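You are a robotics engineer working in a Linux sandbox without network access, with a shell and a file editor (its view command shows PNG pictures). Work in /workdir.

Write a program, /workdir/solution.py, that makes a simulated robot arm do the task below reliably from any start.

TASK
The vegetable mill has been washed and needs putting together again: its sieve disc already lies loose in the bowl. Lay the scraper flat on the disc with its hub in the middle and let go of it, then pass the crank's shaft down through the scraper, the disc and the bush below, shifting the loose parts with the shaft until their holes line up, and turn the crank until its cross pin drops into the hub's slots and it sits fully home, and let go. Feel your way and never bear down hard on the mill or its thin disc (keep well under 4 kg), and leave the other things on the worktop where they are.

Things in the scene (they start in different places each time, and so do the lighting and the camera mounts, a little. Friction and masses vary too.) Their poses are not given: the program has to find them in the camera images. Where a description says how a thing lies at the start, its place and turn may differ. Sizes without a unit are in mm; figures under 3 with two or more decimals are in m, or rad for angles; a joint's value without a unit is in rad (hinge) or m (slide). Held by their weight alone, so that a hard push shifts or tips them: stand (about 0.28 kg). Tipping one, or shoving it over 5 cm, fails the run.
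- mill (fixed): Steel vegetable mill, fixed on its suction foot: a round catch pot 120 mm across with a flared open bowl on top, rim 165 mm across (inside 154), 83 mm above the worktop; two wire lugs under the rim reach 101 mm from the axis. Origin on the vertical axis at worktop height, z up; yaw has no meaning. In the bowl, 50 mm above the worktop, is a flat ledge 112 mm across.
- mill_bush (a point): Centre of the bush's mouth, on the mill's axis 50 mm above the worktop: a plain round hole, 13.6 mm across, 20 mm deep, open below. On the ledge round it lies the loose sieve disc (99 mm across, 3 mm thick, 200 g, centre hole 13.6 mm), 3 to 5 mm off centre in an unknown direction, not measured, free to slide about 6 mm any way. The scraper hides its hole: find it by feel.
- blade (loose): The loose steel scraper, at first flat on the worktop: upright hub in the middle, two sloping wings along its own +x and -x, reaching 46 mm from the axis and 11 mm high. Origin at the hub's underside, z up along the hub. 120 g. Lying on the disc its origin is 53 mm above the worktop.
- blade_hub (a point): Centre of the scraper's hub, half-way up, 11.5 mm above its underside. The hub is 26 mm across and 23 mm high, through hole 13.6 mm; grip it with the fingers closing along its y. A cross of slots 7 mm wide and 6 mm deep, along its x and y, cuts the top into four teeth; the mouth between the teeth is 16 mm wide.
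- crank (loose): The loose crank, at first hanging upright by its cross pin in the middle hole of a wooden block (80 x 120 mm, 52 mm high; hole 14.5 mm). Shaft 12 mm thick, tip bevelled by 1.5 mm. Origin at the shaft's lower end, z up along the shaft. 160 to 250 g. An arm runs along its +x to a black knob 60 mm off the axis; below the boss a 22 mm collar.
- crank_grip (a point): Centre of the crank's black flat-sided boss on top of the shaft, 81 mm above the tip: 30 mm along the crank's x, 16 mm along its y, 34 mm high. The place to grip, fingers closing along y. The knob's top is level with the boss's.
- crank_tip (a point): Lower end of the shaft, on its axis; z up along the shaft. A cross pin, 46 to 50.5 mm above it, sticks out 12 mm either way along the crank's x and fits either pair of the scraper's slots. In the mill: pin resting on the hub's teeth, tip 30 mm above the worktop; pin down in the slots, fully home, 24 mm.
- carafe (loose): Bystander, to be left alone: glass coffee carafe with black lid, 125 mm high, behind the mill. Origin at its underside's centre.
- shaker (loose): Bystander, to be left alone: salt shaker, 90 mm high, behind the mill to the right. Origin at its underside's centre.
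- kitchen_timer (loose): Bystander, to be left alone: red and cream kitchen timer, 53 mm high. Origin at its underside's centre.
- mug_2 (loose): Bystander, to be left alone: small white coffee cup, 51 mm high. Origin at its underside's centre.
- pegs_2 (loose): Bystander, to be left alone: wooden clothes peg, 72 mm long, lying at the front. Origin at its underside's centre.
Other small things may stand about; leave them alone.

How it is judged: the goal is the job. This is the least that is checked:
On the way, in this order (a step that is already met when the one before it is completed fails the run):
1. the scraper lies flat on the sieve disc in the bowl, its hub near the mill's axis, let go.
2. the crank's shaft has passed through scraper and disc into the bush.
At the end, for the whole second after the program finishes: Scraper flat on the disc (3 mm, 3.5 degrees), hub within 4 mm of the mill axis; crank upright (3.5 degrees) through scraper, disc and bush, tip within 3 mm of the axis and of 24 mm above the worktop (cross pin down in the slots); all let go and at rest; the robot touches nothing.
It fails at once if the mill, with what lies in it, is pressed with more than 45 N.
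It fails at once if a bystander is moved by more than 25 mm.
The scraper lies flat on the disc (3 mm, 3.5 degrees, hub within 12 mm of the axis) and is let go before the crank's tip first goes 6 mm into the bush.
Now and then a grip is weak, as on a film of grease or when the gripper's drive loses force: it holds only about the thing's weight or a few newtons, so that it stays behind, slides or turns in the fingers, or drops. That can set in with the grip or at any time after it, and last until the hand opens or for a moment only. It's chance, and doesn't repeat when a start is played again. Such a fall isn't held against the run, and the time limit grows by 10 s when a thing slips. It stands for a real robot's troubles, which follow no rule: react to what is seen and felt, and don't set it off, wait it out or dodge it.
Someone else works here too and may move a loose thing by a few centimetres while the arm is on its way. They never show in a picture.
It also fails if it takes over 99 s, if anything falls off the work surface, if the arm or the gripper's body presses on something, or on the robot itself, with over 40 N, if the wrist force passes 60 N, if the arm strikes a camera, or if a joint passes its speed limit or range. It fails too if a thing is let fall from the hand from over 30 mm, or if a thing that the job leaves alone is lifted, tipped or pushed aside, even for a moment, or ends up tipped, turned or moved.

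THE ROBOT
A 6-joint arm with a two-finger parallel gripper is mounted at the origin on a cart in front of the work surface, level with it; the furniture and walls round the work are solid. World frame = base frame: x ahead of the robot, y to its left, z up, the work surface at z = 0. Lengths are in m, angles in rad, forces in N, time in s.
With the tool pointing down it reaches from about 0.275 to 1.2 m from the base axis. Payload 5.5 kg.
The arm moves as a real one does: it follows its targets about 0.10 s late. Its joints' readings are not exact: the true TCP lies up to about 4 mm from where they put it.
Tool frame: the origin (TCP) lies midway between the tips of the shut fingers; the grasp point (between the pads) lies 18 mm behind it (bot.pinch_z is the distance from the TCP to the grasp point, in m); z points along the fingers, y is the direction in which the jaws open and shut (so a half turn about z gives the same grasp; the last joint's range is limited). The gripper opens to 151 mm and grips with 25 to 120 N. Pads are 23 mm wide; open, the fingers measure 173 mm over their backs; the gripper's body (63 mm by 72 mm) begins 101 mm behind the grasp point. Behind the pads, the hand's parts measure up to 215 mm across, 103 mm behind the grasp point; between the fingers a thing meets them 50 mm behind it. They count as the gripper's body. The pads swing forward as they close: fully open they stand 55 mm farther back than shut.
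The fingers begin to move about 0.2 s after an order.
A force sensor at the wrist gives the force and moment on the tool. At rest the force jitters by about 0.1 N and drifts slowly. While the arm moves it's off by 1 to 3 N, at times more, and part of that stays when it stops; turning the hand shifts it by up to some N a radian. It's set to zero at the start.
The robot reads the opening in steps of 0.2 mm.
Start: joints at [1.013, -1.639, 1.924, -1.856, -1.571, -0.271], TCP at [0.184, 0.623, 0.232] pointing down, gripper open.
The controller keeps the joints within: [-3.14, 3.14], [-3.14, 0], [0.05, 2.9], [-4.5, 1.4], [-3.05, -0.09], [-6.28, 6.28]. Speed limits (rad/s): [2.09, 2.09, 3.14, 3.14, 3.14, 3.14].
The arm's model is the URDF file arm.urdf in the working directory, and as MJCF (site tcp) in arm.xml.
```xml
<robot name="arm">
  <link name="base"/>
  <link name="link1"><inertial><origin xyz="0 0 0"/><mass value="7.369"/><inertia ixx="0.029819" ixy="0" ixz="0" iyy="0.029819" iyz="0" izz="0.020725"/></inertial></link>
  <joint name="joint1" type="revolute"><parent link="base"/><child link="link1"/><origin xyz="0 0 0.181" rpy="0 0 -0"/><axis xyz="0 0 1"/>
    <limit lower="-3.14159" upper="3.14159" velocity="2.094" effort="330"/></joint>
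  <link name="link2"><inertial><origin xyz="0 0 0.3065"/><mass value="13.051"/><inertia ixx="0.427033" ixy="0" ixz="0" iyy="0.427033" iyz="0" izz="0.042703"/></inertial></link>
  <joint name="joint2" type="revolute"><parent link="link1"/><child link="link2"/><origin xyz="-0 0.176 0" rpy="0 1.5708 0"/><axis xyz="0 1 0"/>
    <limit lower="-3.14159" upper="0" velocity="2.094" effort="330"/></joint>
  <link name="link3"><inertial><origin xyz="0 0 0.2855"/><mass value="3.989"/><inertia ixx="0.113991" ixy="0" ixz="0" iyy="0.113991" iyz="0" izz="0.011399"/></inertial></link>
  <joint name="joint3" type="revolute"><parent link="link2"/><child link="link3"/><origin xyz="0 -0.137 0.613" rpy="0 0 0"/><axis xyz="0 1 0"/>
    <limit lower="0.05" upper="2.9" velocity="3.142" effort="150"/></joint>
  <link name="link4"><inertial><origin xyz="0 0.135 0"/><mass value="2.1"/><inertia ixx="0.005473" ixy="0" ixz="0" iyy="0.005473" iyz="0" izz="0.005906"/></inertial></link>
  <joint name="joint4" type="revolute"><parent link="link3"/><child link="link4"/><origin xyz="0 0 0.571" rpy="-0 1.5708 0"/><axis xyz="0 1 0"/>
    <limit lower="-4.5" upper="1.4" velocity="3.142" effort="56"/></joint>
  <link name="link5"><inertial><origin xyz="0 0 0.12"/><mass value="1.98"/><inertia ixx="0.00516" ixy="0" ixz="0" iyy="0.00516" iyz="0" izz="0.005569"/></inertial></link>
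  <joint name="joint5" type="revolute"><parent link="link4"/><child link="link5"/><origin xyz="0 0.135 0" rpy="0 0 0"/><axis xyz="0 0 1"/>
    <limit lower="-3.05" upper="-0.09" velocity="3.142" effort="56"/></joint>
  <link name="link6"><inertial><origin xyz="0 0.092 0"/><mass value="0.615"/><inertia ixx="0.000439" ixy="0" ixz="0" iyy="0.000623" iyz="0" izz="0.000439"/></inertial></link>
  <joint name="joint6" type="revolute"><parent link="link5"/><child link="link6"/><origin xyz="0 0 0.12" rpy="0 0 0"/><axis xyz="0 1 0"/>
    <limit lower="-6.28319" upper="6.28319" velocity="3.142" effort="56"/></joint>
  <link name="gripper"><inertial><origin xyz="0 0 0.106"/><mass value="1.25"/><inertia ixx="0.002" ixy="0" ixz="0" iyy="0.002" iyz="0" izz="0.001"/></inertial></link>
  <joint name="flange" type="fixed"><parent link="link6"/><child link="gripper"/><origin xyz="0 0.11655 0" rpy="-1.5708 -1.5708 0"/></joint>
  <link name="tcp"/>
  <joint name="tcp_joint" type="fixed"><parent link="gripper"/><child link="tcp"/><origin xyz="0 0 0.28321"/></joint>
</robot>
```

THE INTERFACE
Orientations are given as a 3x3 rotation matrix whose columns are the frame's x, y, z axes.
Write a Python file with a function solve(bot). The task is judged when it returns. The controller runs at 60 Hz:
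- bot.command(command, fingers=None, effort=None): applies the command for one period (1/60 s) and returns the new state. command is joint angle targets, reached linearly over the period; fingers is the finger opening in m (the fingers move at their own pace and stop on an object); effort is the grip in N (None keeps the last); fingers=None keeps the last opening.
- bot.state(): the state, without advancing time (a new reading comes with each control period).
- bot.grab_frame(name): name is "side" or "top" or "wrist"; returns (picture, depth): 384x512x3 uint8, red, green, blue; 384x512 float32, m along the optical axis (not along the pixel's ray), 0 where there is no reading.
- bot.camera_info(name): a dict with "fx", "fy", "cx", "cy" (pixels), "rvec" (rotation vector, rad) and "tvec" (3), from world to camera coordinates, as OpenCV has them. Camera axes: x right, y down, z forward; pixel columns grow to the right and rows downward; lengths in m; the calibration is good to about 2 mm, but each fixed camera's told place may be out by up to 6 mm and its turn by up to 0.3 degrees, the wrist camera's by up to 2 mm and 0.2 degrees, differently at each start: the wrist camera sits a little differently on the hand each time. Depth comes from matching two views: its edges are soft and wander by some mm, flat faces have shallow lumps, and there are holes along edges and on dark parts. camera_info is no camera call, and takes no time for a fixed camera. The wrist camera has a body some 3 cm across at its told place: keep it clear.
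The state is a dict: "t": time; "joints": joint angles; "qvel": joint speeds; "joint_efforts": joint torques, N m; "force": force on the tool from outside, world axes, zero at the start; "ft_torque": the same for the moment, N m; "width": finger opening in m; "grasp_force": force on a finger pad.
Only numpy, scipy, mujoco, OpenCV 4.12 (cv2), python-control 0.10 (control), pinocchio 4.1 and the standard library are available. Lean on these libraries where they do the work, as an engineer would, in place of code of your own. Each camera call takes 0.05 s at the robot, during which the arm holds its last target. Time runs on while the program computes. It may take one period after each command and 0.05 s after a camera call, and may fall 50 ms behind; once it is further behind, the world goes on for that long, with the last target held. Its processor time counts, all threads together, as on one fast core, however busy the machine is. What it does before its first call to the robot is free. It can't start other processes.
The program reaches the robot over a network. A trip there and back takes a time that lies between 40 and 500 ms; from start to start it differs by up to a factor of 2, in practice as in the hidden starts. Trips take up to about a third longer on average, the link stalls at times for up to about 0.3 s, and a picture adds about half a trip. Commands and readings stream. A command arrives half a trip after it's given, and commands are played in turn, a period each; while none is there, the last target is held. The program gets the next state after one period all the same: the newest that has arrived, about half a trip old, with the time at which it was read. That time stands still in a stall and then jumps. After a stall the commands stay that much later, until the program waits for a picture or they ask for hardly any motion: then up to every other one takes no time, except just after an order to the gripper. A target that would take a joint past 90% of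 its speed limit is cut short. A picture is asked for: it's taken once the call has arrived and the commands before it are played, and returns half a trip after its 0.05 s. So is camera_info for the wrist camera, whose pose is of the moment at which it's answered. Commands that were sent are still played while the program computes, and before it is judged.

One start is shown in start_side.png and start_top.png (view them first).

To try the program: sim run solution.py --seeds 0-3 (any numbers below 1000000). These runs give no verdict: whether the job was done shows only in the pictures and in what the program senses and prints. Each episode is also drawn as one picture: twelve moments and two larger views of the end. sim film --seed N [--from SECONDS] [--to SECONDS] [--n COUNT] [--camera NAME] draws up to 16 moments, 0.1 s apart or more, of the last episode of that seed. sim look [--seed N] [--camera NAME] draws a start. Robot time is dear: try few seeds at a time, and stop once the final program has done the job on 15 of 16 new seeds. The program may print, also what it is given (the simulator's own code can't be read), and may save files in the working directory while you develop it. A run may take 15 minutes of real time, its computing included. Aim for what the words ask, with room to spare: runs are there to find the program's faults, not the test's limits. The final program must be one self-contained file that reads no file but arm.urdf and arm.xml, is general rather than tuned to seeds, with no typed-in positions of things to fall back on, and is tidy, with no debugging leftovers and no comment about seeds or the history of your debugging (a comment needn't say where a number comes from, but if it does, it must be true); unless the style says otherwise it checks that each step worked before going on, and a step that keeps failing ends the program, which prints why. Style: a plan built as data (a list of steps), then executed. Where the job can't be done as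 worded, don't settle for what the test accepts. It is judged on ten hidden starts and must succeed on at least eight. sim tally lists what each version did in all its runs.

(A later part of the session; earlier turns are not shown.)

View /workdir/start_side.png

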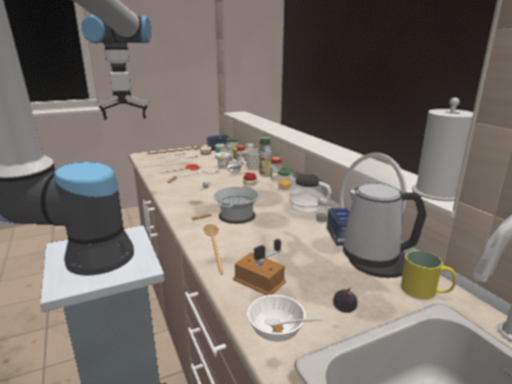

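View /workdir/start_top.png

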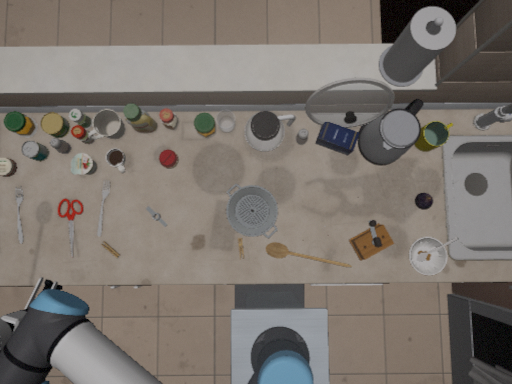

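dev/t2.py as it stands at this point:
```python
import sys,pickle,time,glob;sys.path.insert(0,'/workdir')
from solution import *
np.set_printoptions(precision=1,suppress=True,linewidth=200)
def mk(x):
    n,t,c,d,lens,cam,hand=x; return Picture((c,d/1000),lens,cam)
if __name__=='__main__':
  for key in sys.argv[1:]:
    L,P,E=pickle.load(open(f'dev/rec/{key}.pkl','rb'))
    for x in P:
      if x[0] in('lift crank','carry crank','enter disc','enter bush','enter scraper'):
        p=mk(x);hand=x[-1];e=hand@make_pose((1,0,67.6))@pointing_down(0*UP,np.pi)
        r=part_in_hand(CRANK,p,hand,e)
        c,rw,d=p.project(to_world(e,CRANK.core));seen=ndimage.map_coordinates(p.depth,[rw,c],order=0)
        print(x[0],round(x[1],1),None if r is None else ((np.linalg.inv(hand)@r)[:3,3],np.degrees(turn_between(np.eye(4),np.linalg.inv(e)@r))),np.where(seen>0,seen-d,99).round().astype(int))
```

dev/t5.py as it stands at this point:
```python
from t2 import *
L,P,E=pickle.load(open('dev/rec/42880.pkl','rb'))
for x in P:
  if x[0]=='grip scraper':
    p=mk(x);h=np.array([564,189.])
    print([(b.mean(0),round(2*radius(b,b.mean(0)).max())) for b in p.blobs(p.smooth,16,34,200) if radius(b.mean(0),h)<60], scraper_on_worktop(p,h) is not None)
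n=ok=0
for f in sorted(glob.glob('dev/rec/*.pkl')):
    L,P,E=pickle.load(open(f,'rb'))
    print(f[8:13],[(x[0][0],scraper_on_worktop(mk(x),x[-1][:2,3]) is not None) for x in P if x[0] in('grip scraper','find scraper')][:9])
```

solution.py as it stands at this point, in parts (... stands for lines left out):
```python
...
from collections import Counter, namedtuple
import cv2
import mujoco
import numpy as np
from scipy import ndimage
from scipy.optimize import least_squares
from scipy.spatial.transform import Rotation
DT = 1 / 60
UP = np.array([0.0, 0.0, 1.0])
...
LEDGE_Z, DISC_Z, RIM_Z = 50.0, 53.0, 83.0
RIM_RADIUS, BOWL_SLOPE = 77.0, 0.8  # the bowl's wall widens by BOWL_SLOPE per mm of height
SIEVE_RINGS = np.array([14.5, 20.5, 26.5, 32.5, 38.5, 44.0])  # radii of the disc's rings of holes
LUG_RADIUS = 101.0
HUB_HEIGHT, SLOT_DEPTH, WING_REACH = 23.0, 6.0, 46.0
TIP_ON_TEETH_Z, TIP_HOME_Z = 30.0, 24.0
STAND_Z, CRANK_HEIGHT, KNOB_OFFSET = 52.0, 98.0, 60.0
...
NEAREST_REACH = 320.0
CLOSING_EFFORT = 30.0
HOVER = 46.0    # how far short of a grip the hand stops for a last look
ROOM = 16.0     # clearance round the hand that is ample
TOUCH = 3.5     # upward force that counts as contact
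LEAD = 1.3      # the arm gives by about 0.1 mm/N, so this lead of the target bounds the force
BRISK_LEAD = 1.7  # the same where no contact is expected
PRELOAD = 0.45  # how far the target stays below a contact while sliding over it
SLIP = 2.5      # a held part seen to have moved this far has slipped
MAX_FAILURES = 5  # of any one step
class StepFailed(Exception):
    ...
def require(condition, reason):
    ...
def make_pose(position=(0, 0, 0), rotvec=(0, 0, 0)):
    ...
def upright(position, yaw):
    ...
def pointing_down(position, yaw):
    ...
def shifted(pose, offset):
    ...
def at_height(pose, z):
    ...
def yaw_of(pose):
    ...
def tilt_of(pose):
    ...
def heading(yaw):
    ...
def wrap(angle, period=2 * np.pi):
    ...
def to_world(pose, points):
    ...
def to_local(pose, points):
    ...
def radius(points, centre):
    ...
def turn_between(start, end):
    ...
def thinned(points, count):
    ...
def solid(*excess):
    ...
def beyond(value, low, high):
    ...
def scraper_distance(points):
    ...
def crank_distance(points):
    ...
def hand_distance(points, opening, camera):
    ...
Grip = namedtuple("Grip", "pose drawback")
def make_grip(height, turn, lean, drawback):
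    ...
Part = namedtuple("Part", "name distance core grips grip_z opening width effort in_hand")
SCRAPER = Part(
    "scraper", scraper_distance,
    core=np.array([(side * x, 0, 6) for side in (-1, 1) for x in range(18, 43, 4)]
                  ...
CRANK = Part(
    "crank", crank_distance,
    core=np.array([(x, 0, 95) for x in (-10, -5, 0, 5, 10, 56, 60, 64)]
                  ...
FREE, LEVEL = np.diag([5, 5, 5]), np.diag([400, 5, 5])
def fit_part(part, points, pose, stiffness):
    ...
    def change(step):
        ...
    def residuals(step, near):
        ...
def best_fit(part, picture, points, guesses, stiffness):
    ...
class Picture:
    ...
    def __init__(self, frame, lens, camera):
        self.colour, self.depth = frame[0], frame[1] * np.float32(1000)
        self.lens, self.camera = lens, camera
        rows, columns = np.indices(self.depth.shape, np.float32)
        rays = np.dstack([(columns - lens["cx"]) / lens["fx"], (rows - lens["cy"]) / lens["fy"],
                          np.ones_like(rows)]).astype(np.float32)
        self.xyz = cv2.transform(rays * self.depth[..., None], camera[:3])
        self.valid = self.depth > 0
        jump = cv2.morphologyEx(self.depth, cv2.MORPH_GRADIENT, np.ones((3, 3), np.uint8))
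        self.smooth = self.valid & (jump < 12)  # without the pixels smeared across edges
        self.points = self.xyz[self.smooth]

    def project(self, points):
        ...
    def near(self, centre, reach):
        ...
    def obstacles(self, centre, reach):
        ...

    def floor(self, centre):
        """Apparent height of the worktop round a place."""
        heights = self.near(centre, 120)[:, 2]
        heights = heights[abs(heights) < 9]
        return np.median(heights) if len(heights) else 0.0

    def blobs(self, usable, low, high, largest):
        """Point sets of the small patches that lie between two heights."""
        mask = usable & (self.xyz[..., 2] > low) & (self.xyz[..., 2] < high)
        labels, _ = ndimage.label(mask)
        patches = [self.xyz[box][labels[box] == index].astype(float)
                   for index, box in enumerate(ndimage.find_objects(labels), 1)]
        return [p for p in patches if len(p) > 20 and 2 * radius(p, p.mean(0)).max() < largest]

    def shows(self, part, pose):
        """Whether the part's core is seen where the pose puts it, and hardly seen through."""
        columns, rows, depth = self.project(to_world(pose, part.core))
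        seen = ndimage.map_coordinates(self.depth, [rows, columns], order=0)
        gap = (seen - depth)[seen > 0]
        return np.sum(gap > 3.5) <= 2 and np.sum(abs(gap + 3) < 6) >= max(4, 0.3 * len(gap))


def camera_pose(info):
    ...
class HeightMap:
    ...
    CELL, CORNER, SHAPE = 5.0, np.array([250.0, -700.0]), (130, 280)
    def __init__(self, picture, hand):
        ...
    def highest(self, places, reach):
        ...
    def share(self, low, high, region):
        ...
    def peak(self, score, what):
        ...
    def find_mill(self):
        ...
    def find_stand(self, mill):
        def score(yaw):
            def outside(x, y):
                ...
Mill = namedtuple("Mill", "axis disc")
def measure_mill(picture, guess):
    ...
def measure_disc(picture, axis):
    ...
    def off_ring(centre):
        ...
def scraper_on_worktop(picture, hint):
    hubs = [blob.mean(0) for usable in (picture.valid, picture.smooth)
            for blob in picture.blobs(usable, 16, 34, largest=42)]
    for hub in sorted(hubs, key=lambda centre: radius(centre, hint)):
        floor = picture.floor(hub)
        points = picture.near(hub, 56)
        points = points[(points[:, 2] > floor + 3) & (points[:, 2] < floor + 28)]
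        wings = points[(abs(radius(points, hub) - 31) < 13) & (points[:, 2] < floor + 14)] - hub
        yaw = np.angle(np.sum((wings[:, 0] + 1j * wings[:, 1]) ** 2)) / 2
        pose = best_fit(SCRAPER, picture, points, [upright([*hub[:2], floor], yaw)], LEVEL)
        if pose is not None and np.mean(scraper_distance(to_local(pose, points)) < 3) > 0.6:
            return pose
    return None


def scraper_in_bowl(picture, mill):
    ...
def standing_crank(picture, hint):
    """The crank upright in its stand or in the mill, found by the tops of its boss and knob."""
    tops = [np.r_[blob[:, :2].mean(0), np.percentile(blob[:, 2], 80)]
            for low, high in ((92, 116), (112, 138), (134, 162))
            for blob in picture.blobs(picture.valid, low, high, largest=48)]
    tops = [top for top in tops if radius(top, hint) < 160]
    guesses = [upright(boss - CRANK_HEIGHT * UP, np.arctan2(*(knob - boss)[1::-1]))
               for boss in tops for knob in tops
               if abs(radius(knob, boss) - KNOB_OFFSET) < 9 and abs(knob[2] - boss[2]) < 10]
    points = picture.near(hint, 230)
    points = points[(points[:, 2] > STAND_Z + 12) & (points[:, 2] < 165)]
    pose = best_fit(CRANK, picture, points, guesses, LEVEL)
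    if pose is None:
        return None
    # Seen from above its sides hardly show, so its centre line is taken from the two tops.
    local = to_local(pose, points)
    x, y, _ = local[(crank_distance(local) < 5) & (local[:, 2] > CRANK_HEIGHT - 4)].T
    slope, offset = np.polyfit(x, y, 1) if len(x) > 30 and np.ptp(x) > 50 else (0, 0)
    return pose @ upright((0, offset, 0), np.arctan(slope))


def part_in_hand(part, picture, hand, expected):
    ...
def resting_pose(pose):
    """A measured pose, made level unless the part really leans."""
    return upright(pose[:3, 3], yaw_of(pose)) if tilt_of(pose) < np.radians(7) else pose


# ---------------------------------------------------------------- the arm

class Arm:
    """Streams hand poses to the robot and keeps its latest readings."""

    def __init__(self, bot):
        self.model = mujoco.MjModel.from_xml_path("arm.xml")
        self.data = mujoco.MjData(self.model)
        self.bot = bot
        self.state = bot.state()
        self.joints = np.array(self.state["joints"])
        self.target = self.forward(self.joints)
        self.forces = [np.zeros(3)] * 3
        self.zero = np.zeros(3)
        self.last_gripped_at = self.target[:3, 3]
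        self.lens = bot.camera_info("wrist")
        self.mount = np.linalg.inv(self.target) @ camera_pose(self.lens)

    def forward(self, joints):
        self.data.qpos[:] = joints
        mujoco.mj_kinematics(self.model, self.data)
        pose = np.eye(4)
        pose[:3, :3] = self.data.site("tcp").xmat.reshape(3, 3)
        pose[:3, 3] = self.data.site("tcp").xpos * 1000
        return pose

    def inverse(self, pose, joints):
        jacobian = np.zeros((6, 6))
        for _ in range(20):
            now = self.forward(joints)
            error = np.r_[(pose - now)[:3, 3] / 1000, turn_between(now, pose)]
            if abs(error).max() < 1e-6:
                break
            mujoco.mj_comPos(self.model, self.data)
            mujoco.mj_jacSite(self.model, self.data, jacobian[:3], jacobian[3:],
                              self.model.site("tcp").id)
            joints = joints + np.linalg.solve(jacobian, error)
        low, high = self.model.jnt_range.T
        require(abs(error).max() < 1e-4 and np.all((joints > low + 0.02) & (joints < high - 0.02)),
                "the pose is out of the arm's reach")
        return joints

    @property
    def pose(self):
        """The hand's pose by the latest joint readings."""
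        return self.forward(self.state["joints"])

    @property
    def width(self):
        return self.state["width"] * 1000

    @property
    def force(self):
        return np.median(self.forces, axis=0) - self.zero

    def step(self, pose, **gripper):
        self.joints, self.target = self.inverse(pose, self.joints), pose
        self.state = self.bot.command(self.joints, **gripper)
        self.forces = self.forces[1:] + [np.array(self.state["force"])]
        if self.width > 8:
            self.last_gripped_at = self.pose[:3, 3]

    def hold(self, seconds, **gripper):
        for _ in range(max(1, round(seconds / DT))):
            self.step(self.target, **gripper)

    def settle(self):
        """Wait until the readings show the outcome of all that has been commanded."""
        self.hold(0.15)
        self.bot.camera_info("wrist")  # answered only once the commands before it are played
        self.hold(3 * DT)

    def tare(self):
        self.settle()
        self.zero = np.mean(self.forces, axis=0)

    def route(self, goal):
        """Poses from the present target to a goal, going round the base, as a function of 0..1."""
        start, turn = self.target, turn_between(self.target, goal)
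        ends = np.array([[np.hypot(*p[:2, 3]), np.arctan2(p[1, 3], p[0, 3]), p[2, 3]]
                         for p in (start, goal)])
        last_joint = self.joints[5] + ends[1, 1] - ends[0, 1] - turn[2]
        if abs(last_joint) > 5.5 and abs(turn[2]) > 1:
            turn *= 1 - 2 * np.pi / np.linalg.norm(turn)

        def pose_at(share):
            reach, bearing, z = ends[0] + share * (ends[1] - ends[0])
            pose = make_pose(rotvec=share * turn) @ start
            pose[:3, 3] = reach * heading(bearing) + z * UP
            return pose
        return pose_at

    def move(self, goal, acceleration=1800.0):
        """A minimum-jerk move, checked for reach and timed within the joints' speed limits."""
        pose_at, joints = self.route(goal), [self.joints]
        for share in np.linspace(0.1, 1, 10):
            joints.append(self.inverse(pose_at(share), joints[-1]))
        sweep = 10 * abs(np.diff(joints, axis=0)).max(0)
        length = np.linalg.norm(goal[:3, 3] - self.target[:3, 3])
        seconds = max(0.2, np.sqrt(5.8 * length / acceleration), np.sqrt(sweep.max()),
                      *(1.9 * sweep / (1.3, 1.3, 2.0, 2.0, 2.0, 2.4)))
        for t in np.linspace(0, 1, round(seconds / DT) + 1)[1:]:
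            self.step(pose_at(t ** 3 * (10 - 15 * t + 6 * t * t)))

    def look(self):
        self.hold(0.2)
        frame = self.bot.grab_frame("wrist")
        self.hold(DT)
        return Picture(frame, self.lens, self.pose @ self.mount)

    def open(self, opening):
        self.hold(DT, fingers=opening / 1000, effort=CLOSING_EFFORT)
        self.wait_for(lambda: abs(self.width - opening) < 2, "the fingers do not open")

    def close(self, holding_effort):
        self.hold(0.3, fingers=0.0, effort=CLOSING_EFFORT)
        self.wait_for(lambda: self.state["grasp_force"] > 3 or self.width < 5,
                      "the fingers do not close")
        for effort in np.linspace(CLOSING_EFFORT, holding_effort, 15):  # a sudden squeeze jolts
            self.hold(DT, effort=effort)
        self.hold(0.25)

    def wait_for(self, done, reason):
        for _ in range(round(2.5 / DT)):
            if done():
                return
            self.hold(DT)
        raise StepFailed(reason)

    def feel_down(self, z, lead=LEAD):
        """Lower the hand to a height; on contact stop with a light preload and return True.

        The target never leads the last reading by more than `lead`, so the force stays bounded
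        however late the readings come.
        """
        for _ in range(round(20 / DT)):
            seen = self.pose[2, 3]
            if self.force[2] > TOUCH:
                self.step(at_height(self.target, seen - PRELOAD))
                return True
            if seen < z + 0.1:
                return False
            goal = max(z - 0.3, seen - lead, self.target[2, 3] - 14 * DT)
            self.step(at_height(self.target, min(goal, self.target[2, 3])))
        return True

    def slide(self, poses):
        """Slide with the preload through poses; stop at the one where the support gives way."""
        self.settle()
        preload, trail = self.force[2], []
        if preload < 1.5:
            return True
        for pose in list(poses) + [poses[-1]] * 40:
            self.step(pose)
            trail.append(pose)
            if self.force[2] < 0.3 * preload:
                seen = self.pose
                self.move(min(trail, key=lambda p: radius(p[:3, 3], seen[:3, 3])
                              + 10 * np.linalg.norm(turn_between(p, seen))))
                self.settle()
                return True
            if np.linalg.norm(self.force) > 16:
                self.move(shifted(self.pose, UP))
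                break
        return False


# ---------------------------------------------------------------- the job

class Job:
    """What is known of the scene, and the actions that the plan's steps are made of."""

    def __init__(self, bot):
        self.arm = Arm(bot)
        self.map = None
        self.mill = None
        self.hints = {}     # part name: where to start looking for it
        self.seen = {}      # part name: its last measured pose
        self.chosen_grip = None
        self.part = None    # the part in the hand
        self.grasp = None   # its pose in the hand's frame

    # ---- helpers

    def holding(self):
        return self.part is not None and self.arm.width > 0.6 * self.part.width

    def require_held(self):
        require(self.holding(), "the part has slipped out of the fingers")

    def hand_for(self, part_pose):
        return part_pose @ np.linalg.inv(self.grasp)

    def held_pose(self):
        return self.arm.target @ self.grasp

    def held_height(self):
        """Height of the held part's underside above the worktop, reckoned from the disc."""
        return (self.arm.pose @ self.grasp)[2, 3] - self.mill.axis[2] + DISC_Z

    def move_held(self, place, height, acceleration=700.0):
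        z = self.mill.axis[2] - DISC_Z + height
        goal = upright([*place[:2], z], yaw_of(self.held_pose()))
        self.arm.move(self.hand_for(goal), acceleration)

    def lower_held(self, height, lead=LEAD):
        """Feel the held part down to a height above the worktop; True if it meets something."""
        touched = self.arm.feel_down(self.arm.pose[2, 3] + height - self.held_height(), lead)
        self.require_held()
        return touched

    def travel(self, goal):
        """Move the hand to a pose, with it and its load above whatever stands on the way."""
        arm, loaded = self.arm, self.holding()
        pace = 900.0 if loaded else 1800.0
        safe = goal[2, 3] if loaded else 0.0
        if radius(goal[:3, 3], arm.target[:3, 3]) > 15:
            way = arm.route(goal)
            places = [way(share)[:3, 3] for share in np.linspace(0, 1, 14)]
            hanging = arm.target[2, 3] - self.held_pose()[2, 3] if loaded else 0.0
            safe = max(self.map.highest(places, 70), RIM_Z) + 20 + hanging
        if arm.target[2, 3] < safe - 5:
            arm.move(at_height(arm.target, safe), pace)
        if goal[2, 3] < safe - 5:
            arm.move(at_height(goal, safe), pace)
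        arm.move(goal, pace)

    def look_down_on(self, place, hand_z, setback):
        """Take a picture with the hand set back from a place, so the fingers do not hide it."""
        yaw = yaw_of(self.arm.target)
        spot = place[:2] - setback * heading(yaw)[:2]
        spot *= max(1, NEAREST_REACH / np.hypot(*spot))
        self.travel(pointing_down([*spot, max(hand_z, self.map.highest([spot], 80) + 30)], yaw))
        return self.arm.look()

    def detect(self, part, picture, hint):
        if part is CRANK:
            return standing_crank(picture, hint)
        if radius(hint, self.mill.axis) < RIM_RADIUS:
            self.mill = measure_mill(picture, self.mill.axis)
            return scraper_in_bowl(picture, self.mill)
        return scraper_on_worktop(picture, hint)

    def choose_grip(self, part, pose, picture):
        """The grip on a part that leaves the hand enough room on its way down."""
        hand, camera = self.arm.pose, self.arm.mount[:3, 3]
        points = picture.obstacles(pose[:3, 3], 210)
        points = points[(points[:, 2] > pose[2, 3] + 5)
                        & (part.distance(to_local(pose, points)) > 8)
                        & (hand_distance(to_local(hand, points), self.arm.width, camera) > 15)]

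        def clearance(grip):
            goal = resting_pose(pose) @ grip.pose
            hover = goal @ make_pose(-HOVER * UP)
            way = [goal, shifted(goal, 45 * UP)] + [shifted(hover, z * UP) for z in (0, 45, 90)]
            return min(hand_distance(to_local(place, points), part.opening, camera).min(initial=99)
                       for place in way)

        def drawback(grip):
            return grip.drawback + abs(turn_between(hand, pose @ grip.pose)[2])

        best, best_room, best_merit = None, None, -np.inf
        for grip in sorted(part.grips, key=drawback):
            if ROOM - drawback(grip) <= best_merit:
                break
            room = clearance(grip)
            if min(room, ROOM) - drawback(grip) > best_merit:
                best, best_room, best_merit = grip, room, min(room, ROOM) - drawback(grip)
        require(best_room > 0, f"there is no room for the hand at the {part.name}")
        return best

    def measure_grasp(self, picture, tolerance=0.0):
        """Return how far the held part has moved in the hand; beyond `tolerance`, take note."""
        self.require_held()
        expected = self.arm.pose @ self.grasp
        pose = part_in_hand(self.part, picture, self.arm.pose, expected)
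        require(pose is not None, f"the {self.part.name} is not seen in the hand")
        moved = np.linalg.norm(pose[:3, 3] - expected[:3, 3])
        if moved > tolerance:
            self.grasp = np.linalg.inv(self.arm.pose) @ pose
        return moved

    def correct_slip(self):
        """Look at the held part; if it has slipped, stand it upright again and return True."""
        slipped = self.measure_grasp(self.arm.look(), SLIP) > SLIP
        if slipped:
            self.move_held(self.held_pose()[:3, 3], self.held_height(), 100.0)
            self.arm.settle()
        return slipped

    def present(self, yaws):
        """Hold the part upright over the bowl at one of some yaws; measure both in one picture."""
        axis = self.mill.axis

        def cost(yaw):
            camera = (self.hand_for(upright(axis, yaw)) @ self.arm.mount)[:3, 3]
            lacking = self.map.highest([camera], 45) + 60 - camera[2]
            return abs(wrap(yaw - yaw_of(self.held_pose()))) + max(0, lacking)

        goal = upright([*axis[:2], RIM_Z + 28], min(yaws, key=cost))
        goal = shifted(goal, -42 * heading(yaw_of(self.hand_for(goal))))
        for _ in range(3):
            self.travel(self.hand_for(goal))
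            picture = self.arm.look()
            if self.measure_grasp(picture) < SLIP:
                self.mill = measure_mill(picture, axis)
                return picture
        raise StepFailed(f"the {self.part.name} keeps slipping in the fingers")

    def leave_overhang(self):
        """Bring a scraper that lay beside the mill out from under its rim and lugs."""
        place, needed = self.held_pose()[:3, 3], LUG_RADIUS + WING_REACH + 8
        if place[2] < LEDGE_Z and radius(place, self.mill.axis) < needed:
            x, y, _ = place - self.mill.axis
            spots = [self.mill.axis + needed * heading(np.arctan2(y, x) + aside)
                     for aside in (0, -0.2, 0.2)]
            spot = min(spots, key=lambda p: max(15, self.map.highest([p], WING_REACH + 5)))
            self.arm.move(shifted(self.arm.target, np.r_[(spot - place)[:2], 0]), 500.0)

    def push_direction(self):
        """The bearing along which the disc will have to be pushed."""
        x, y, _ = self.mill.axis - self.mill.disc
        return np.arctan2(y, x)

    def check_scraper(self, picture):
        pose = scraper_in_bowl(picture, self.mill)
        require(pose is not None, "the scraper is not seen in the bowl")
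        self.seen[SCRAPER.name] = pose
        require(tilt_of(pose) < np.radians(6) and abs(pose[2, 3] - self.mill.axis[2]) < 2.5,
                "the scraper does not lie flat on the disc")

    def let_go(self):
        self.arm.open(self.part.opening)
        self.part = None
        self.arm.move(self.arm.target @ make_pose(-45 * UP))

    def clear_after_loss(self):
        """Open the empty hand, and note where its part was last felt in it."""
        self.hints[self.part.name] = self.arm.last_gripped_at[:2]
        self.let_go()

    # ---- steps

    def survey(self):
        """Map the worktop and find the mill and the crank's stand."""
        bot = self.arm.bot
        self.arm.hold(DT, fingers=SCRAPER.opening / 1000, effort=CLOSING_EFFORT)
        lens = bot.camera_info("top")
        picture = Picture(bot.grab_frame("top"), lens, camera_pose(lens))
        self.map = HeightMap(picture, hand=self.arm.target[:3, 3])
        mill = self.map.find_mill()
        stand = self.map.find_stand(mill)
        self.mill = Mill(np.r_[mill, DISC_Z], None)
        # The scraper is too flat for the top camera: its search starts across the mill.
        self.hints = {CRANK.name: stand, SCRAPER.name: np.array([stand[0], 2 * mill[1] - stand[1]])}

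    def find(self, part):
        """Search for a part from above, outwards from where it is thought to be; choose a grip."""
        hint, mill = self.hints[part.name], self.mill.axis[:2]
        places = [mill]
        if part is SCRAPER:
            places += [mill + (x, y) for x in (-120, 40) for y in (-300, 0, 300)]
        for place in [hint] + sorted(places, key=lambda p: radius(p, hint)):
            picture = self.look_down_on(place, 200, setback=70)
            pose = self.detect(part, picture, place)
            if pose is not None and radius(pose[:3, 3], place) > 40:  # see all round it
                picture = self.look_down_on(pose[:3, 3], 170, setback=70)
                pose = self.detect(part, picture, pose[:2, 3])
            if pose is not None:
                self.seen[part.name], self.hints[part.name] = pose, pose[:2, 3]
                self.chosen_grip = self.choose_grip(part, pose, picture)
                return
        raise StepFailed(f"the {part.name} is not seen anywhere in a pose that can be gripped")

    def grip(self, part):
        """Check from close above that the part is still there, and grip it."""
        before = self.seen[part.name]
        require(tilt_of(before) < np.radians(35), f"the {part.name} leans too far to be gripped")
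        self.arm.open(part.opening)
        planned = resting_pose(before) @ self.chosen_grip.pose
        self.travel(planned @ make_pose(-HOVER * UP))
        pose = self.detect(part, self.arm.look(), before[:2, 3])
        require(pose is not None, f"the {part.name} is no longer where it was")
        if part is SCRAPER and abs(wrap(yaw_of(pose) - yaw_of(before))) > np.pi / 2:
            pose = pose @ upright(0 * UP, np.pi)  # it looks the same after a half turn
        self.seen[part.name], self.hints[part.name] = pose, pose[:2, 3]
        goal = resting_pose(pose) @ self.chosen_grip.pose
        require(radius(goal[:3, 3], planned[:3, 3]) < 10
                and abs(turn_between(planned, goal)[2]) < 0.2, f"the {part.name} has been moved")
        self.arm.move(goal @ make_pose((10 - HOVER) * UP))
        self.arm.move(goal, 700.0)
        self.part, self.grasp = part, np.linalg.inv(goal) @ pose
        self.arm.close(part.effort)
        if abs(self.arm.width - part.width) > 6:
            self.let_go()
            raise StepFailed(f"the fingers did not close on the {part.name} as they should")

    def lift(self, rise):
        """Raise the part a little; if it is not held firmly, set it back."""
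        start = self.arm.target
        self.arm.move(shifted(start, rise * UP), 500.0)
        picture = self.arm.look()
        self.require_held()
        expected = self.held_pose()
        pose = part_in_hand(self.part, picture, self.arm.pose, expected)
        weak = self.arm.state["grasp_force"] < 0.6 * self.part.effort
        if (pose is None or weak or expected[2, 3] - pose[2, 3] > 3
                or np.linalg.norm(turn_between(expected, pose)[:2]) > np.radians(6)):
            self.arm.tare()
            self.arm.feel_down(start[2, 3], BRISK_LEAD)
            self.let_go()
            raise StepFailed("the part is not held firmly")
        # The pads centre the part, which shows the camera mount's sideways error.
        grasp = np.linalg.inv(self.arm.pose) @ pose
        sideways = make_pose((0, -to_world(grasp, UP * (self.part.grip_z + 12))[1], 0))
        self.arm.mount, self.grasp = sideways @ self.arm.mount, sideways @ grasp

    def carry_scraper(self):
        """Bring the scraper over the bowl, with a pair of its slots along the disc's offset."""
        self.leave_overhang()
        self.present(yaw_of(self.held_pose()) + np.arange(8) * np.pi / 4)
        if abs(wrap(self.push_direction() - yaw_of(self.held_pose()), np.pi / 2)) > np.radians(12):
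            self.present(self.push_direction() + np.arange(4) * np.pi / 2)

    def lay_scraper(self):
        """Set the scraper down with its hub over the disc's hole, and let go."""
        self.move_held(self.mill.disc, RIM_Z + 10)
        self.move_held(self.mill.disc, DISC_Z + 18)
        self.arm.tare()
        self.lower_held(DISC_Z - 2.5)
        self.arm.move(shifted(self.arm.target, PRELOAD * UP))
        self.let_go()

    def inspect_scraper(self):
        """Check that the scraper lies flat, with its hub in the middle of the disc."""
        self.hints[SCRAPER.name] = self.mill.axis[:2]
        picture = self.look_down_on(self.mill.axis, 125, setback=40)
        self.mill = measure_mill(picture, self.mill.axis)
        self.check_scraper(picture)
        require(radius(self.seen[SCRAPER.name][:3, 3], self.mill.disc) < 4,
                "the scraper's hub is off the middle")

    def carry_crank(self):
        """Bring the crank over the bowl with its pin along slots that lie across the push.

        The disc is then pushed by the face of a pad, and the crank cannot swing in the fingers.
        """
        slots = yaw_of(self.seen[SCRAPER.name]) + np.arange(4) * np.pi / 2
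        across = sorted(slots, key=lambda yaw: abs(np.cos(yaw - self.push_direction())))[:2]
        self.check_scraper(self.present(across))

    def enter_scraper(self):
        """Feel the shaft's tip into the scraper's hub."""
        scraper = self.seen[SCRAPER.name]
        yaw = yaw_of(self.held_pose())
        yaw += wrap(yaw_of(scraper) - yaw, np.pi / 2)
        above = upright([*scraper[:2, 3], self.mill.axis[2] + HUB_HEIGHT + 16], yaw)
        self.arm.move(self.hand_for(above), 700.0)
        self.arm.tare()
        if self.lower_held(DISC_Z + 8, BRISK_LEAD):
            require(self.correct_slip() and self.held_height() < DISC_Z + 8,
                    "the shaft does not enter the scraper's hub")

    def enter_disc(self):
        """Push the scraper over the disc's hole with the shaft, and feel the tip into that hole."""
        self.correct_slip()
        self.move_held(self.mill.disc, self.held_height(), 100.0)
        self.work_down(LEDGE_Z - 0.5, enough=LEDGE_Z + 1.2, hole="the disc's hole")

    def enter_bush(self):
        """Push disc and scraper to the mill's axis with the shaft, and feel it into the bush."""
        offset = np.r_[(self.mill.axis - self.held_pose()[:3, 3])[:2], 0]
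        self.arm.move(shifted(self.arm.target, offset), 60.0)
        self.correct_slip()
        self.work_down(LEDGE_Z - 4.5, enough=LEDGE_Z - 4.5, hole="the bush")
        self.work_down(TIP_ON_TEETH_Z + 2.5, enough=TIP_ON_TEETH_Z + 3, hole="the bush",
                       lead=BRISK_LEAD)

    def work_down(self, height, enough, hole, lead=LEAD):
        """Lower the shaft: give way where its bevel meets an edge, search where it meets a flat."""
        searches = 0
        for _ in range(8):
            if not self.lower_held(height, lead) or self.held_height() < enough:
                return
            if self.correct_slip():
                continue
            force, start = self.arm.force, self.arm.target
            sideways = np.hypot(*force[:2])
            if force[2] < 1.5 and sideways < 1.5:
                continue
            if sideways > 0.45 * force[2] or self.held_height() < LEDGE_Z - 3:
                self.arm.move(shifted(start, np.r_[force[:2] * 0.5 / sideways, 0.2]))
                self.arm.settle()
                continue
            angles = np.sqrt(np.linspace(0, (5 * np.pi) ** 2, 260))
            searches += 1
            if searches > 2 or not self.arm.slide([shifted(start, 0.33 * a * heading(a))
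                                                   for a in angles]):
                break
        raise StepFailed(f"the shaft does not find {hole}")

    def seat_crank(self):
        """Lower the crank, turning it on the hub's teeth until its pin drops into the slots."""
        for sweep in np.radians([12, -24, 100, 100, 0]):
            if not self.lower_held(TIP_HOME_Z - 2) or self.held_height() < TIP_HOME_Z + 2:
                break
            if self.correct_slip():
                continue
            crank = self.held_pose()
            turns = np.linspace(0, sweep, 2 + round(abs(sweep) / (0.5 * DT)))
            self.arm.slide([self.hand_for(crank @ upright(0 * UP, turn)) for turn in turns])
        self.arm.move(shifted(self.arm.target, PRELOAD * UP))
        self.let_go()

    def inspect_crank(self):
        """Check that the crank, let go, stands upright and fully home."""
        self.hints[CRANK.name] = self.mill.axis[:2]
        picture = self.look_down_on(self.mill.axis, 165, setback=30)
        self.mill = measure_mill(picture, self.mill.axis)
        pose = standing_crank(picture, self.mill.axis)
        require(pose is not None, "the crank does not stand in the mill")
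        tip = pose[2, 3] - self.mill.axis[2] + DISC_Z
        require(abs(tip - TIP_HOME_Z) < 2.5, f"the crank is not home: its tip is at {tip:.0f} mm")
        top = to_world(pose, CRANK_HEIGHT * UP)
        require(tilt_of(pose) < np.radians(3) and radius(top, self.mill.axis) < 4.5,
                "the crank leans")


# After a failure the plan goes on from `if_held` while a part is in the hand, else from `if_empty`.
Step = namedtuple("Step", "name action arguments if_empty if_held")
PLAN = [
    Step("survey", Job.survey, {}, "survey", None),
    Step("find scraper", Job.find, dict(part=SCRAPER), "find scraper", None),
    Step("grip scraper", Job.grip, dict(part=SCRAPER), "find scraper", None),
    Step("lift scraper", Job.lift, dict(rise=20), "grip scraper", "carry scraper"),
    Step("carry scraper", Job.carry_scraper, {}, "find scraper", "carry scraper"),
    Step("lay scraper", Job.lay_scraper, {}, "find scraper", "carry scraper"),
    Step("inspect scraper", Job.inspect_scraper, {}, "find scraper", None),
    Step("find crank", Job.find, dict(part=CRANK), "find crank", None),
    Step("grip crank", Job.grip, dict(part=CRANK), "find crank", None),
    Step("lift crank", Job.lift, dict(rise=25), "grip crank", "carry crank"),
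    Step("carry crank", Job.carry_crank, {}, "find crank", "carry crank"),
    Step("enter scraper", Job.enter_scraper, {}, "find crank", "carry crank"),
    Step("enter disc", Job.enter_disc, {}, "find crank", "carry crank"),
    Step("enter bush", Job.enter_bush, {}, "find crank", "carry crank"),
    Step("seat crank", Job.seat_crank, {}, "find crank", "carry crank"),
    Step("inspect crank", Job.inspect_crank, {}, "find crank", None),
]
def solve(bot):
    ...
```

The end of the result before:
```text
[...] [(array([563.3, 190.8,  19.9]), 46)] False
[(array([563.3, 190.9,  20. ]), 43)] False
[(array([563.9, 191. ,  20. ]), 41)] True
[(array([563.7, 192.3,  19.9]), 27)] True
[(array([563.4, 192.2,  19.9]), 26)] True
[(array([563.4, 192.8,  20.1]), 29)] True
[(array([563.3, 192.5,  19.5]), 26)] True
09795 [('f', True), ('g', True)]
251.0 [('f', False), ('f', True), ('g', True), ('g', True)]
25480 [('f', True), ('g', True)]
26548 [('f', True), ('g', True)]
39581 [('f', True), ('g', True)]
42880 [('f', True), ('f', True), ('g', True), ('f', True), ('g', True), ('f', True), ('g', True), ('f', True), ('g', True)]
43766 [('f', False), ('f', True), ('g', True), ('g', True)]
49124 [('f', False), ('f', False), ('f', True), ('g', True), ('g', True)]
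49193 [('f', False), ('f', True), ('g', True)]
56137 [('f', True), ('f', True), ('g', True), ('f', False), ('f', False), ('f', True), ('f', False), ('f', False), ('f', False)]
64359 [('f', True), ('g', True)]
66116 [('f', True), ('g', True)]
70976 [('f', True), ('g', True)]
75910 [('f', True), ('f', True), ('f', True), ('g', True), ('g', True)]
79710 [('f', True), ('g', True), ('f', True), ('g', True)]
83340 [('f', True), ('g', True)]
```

```bash
cd /workdir; cat > dev/t6.py <<'E'
from t2 import *
import matplotlib; matplotlib.use('Agg'); import matplotlib.pyplot as plt
L,P,E=pickle.load(open('dev/rec/56137.pkl','rb'))
fig,ax=plt.subplots(2,3,figsize=(16,7));ax=ax.ravel();k=0
for x in P:
  if x[0]=='find scraper':
    p=mk(x);r=scraper_on_worktop(p,x[-1][:2,3])
    if r is not None:
        pts=p.near(r[:3,3],56);l=to_local(r,pts);l=l[l[:,2]>3];print(x[1],r[:3,3],np.degrees(tilt_of(r)),np.mean(scraper_distance(l)<3),len(l))
        if k<6: ax[k].plot(l[:,0],l[:,2],'.');ax[k].set_title(x[1]);k+=1
plt.savefig('m.png')
E
python3 dev/t6.py
```

View /workdir/m.png

```text
4.9833 [743.  220.9   5.5] 15.238176845844658 0.17779339423752635 1423
6.0167 [549.3 347.2   0.5] 0.8274457432600199 0.9605488850771869 583
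17.0833 [66.3 60.3  1.3] 5.748606030338854 0.8571428571428571 112
36.9 [66.3 59.4  1.6] 4.124643387833478 0.954954954954955 111
46.8 [66.  60.   1.7] 1.635825876406612 0.9142857142857143 105
48.2583 [ 557.8 -345.     2.4] 4.479732382440368 0.03611738148984198 1329
```

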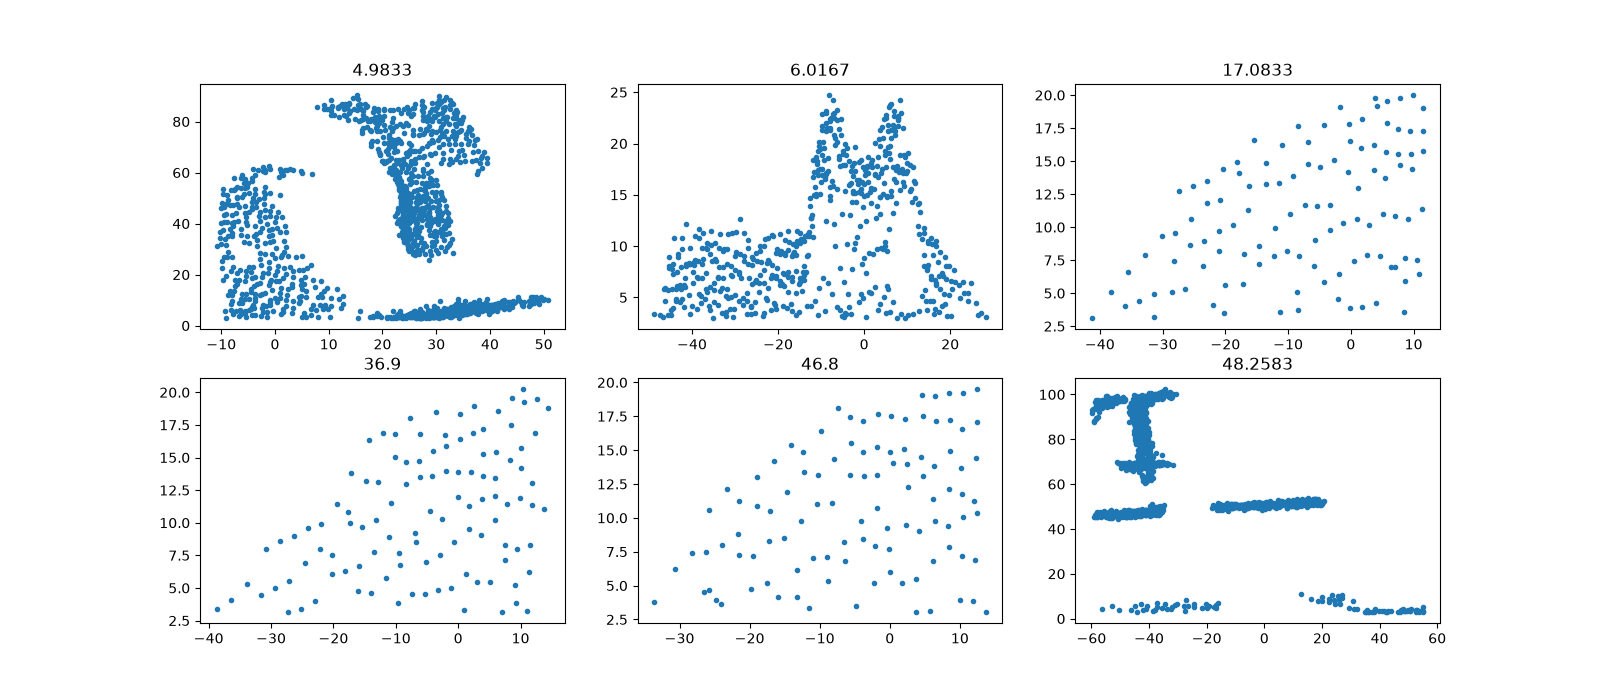

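```bash
cd /workdir; python3 - <<'E'
s=open('/workdir/solution.py').read()
def rep(a,b,n=1):
    global s
    assert s.count(a)==n,a
    s=s.replace(a,b)
rep('''        self.smooth = self.valid & (jump < 12)  # without the pixels smeared across edges
        self.points = self.xyz[self.smooth]
''','''        self.points = self.xyz[self.valid & (jump < 12)]  # without those smeared across edges
''')
rep("    def blobs(self, usable, low, high, largest):","    def blobs(self, low, high, largest):")
rep("mask = usable & (self.xyz","mask = self.valid & (self.xyz")
rep("picture.blobs(picture.valid, low, high, largest=48)","picture.blobs(low, high, largest=48)")
rep("""    hubs = [blob.mean(0) for usable in (picture.valid, picture.smooth)
            for blob in picture.blobs(usable, 16, 34, largest=42)]
""","    hubs = [blob.mean(0) for blob in picture.blobs(16, 34, largest=56)]\n")
rep('''        if pose is not None and np.mean(scraper_distance(to_local(pose, points)) < 3) > 0.6:
            return pose
''','''        if (pose is not None and picture.shows(SCRAPER, pose, share=0.65)
                and np.mean(scraper_distance(to_local(pose, points)) < 3) > 0.6):
            return pose
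''')
rep('''    def shows(self, part, pose):
        """Whether the part's core is seen where the pose puts it, and hardly seen through."""''','''    def shows(self, part, pose, share=0.2):
        """Whether a share of the part's core is seen at a pose, and hardly any is seen through."""''')
rep(">= max(4, 0.3 * len(gap))",">= share * len(part.core)")
rep("np.sum(abs(gap + 3) < 6) >= share","np.sum(abs(gap + 3) < 6) >= share")
open('/workdir/solution.py','w').write(s)
E
cat > dev/t5.py <<'E'
from t2 import *
for f in sorted(glob.glob('dev/rec/*.pkl')):
    L,P,E=pickle.load(open(f,'rb'));o=[]
    for x in P:
        if x[0] in('lift scraper','carry scraper'):continue
        r=scraper_on_worktop(mk(x),x[-1][:2,3])
        if r is not None or x[0] in('grip scraper','find scraper'): o.append(x[0][0]+x[0].split()[1][0]+('-' if r is None else str(r[:2,3].round().astype(int))))
    print(f[8:13],*o)
E
python3 dev/t5.py;  awk 'length>100{print FNR": "length}' solution.py
```

```text
09795 fs[ 515 -255] gs[ 515 -256]
251.0 fs- fs[ 443 -330] gs[ 440 -327] gs[ 440 -326]
25480 fs[432 276] gs[432 276]
26548 fs[527 299] gs[527 298]
39581 fs[375 254] gs[376 252]
42880 fs[563 189] fs[564 188] gs[563 190] fs[564 188] gs[563 190] fs[565 189] gs[563 190] fs[564 188] gs[563 190]
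43766 fs- fs- gs[567 337] gs[567 337]
49124 fs- fs- fs[ 406 -226] gs[ 384 -239] gs[ 383 -238]
49193 fs- fs[ 400 -289] gs[ 400 -289]
56137 fs- fs[549 347] gs[545 348] fs- fs- fs- fs- fs- fs- fs- fs- fs- fs- fs- fs- fs- fs- fs- fs- fs- fs- fs- fs- fs- fs- fs- fs- fs- fs- fs- fs- fs- fs- fs- fs-
64359 fs[410 227] gs[413 225]
66116 fs[434 336] gs[433 336]
70976 fs[525 236] gs[522 238]
75910 fs[ 561 -406] fs- fs[ 563 -408] gs[ 573 -394] gs[ 573 -394]
79710 fs[459 309] gs[460 312] fs[455 291] gs[453 292]
83340 fs[622 212] gs[617 218]
```

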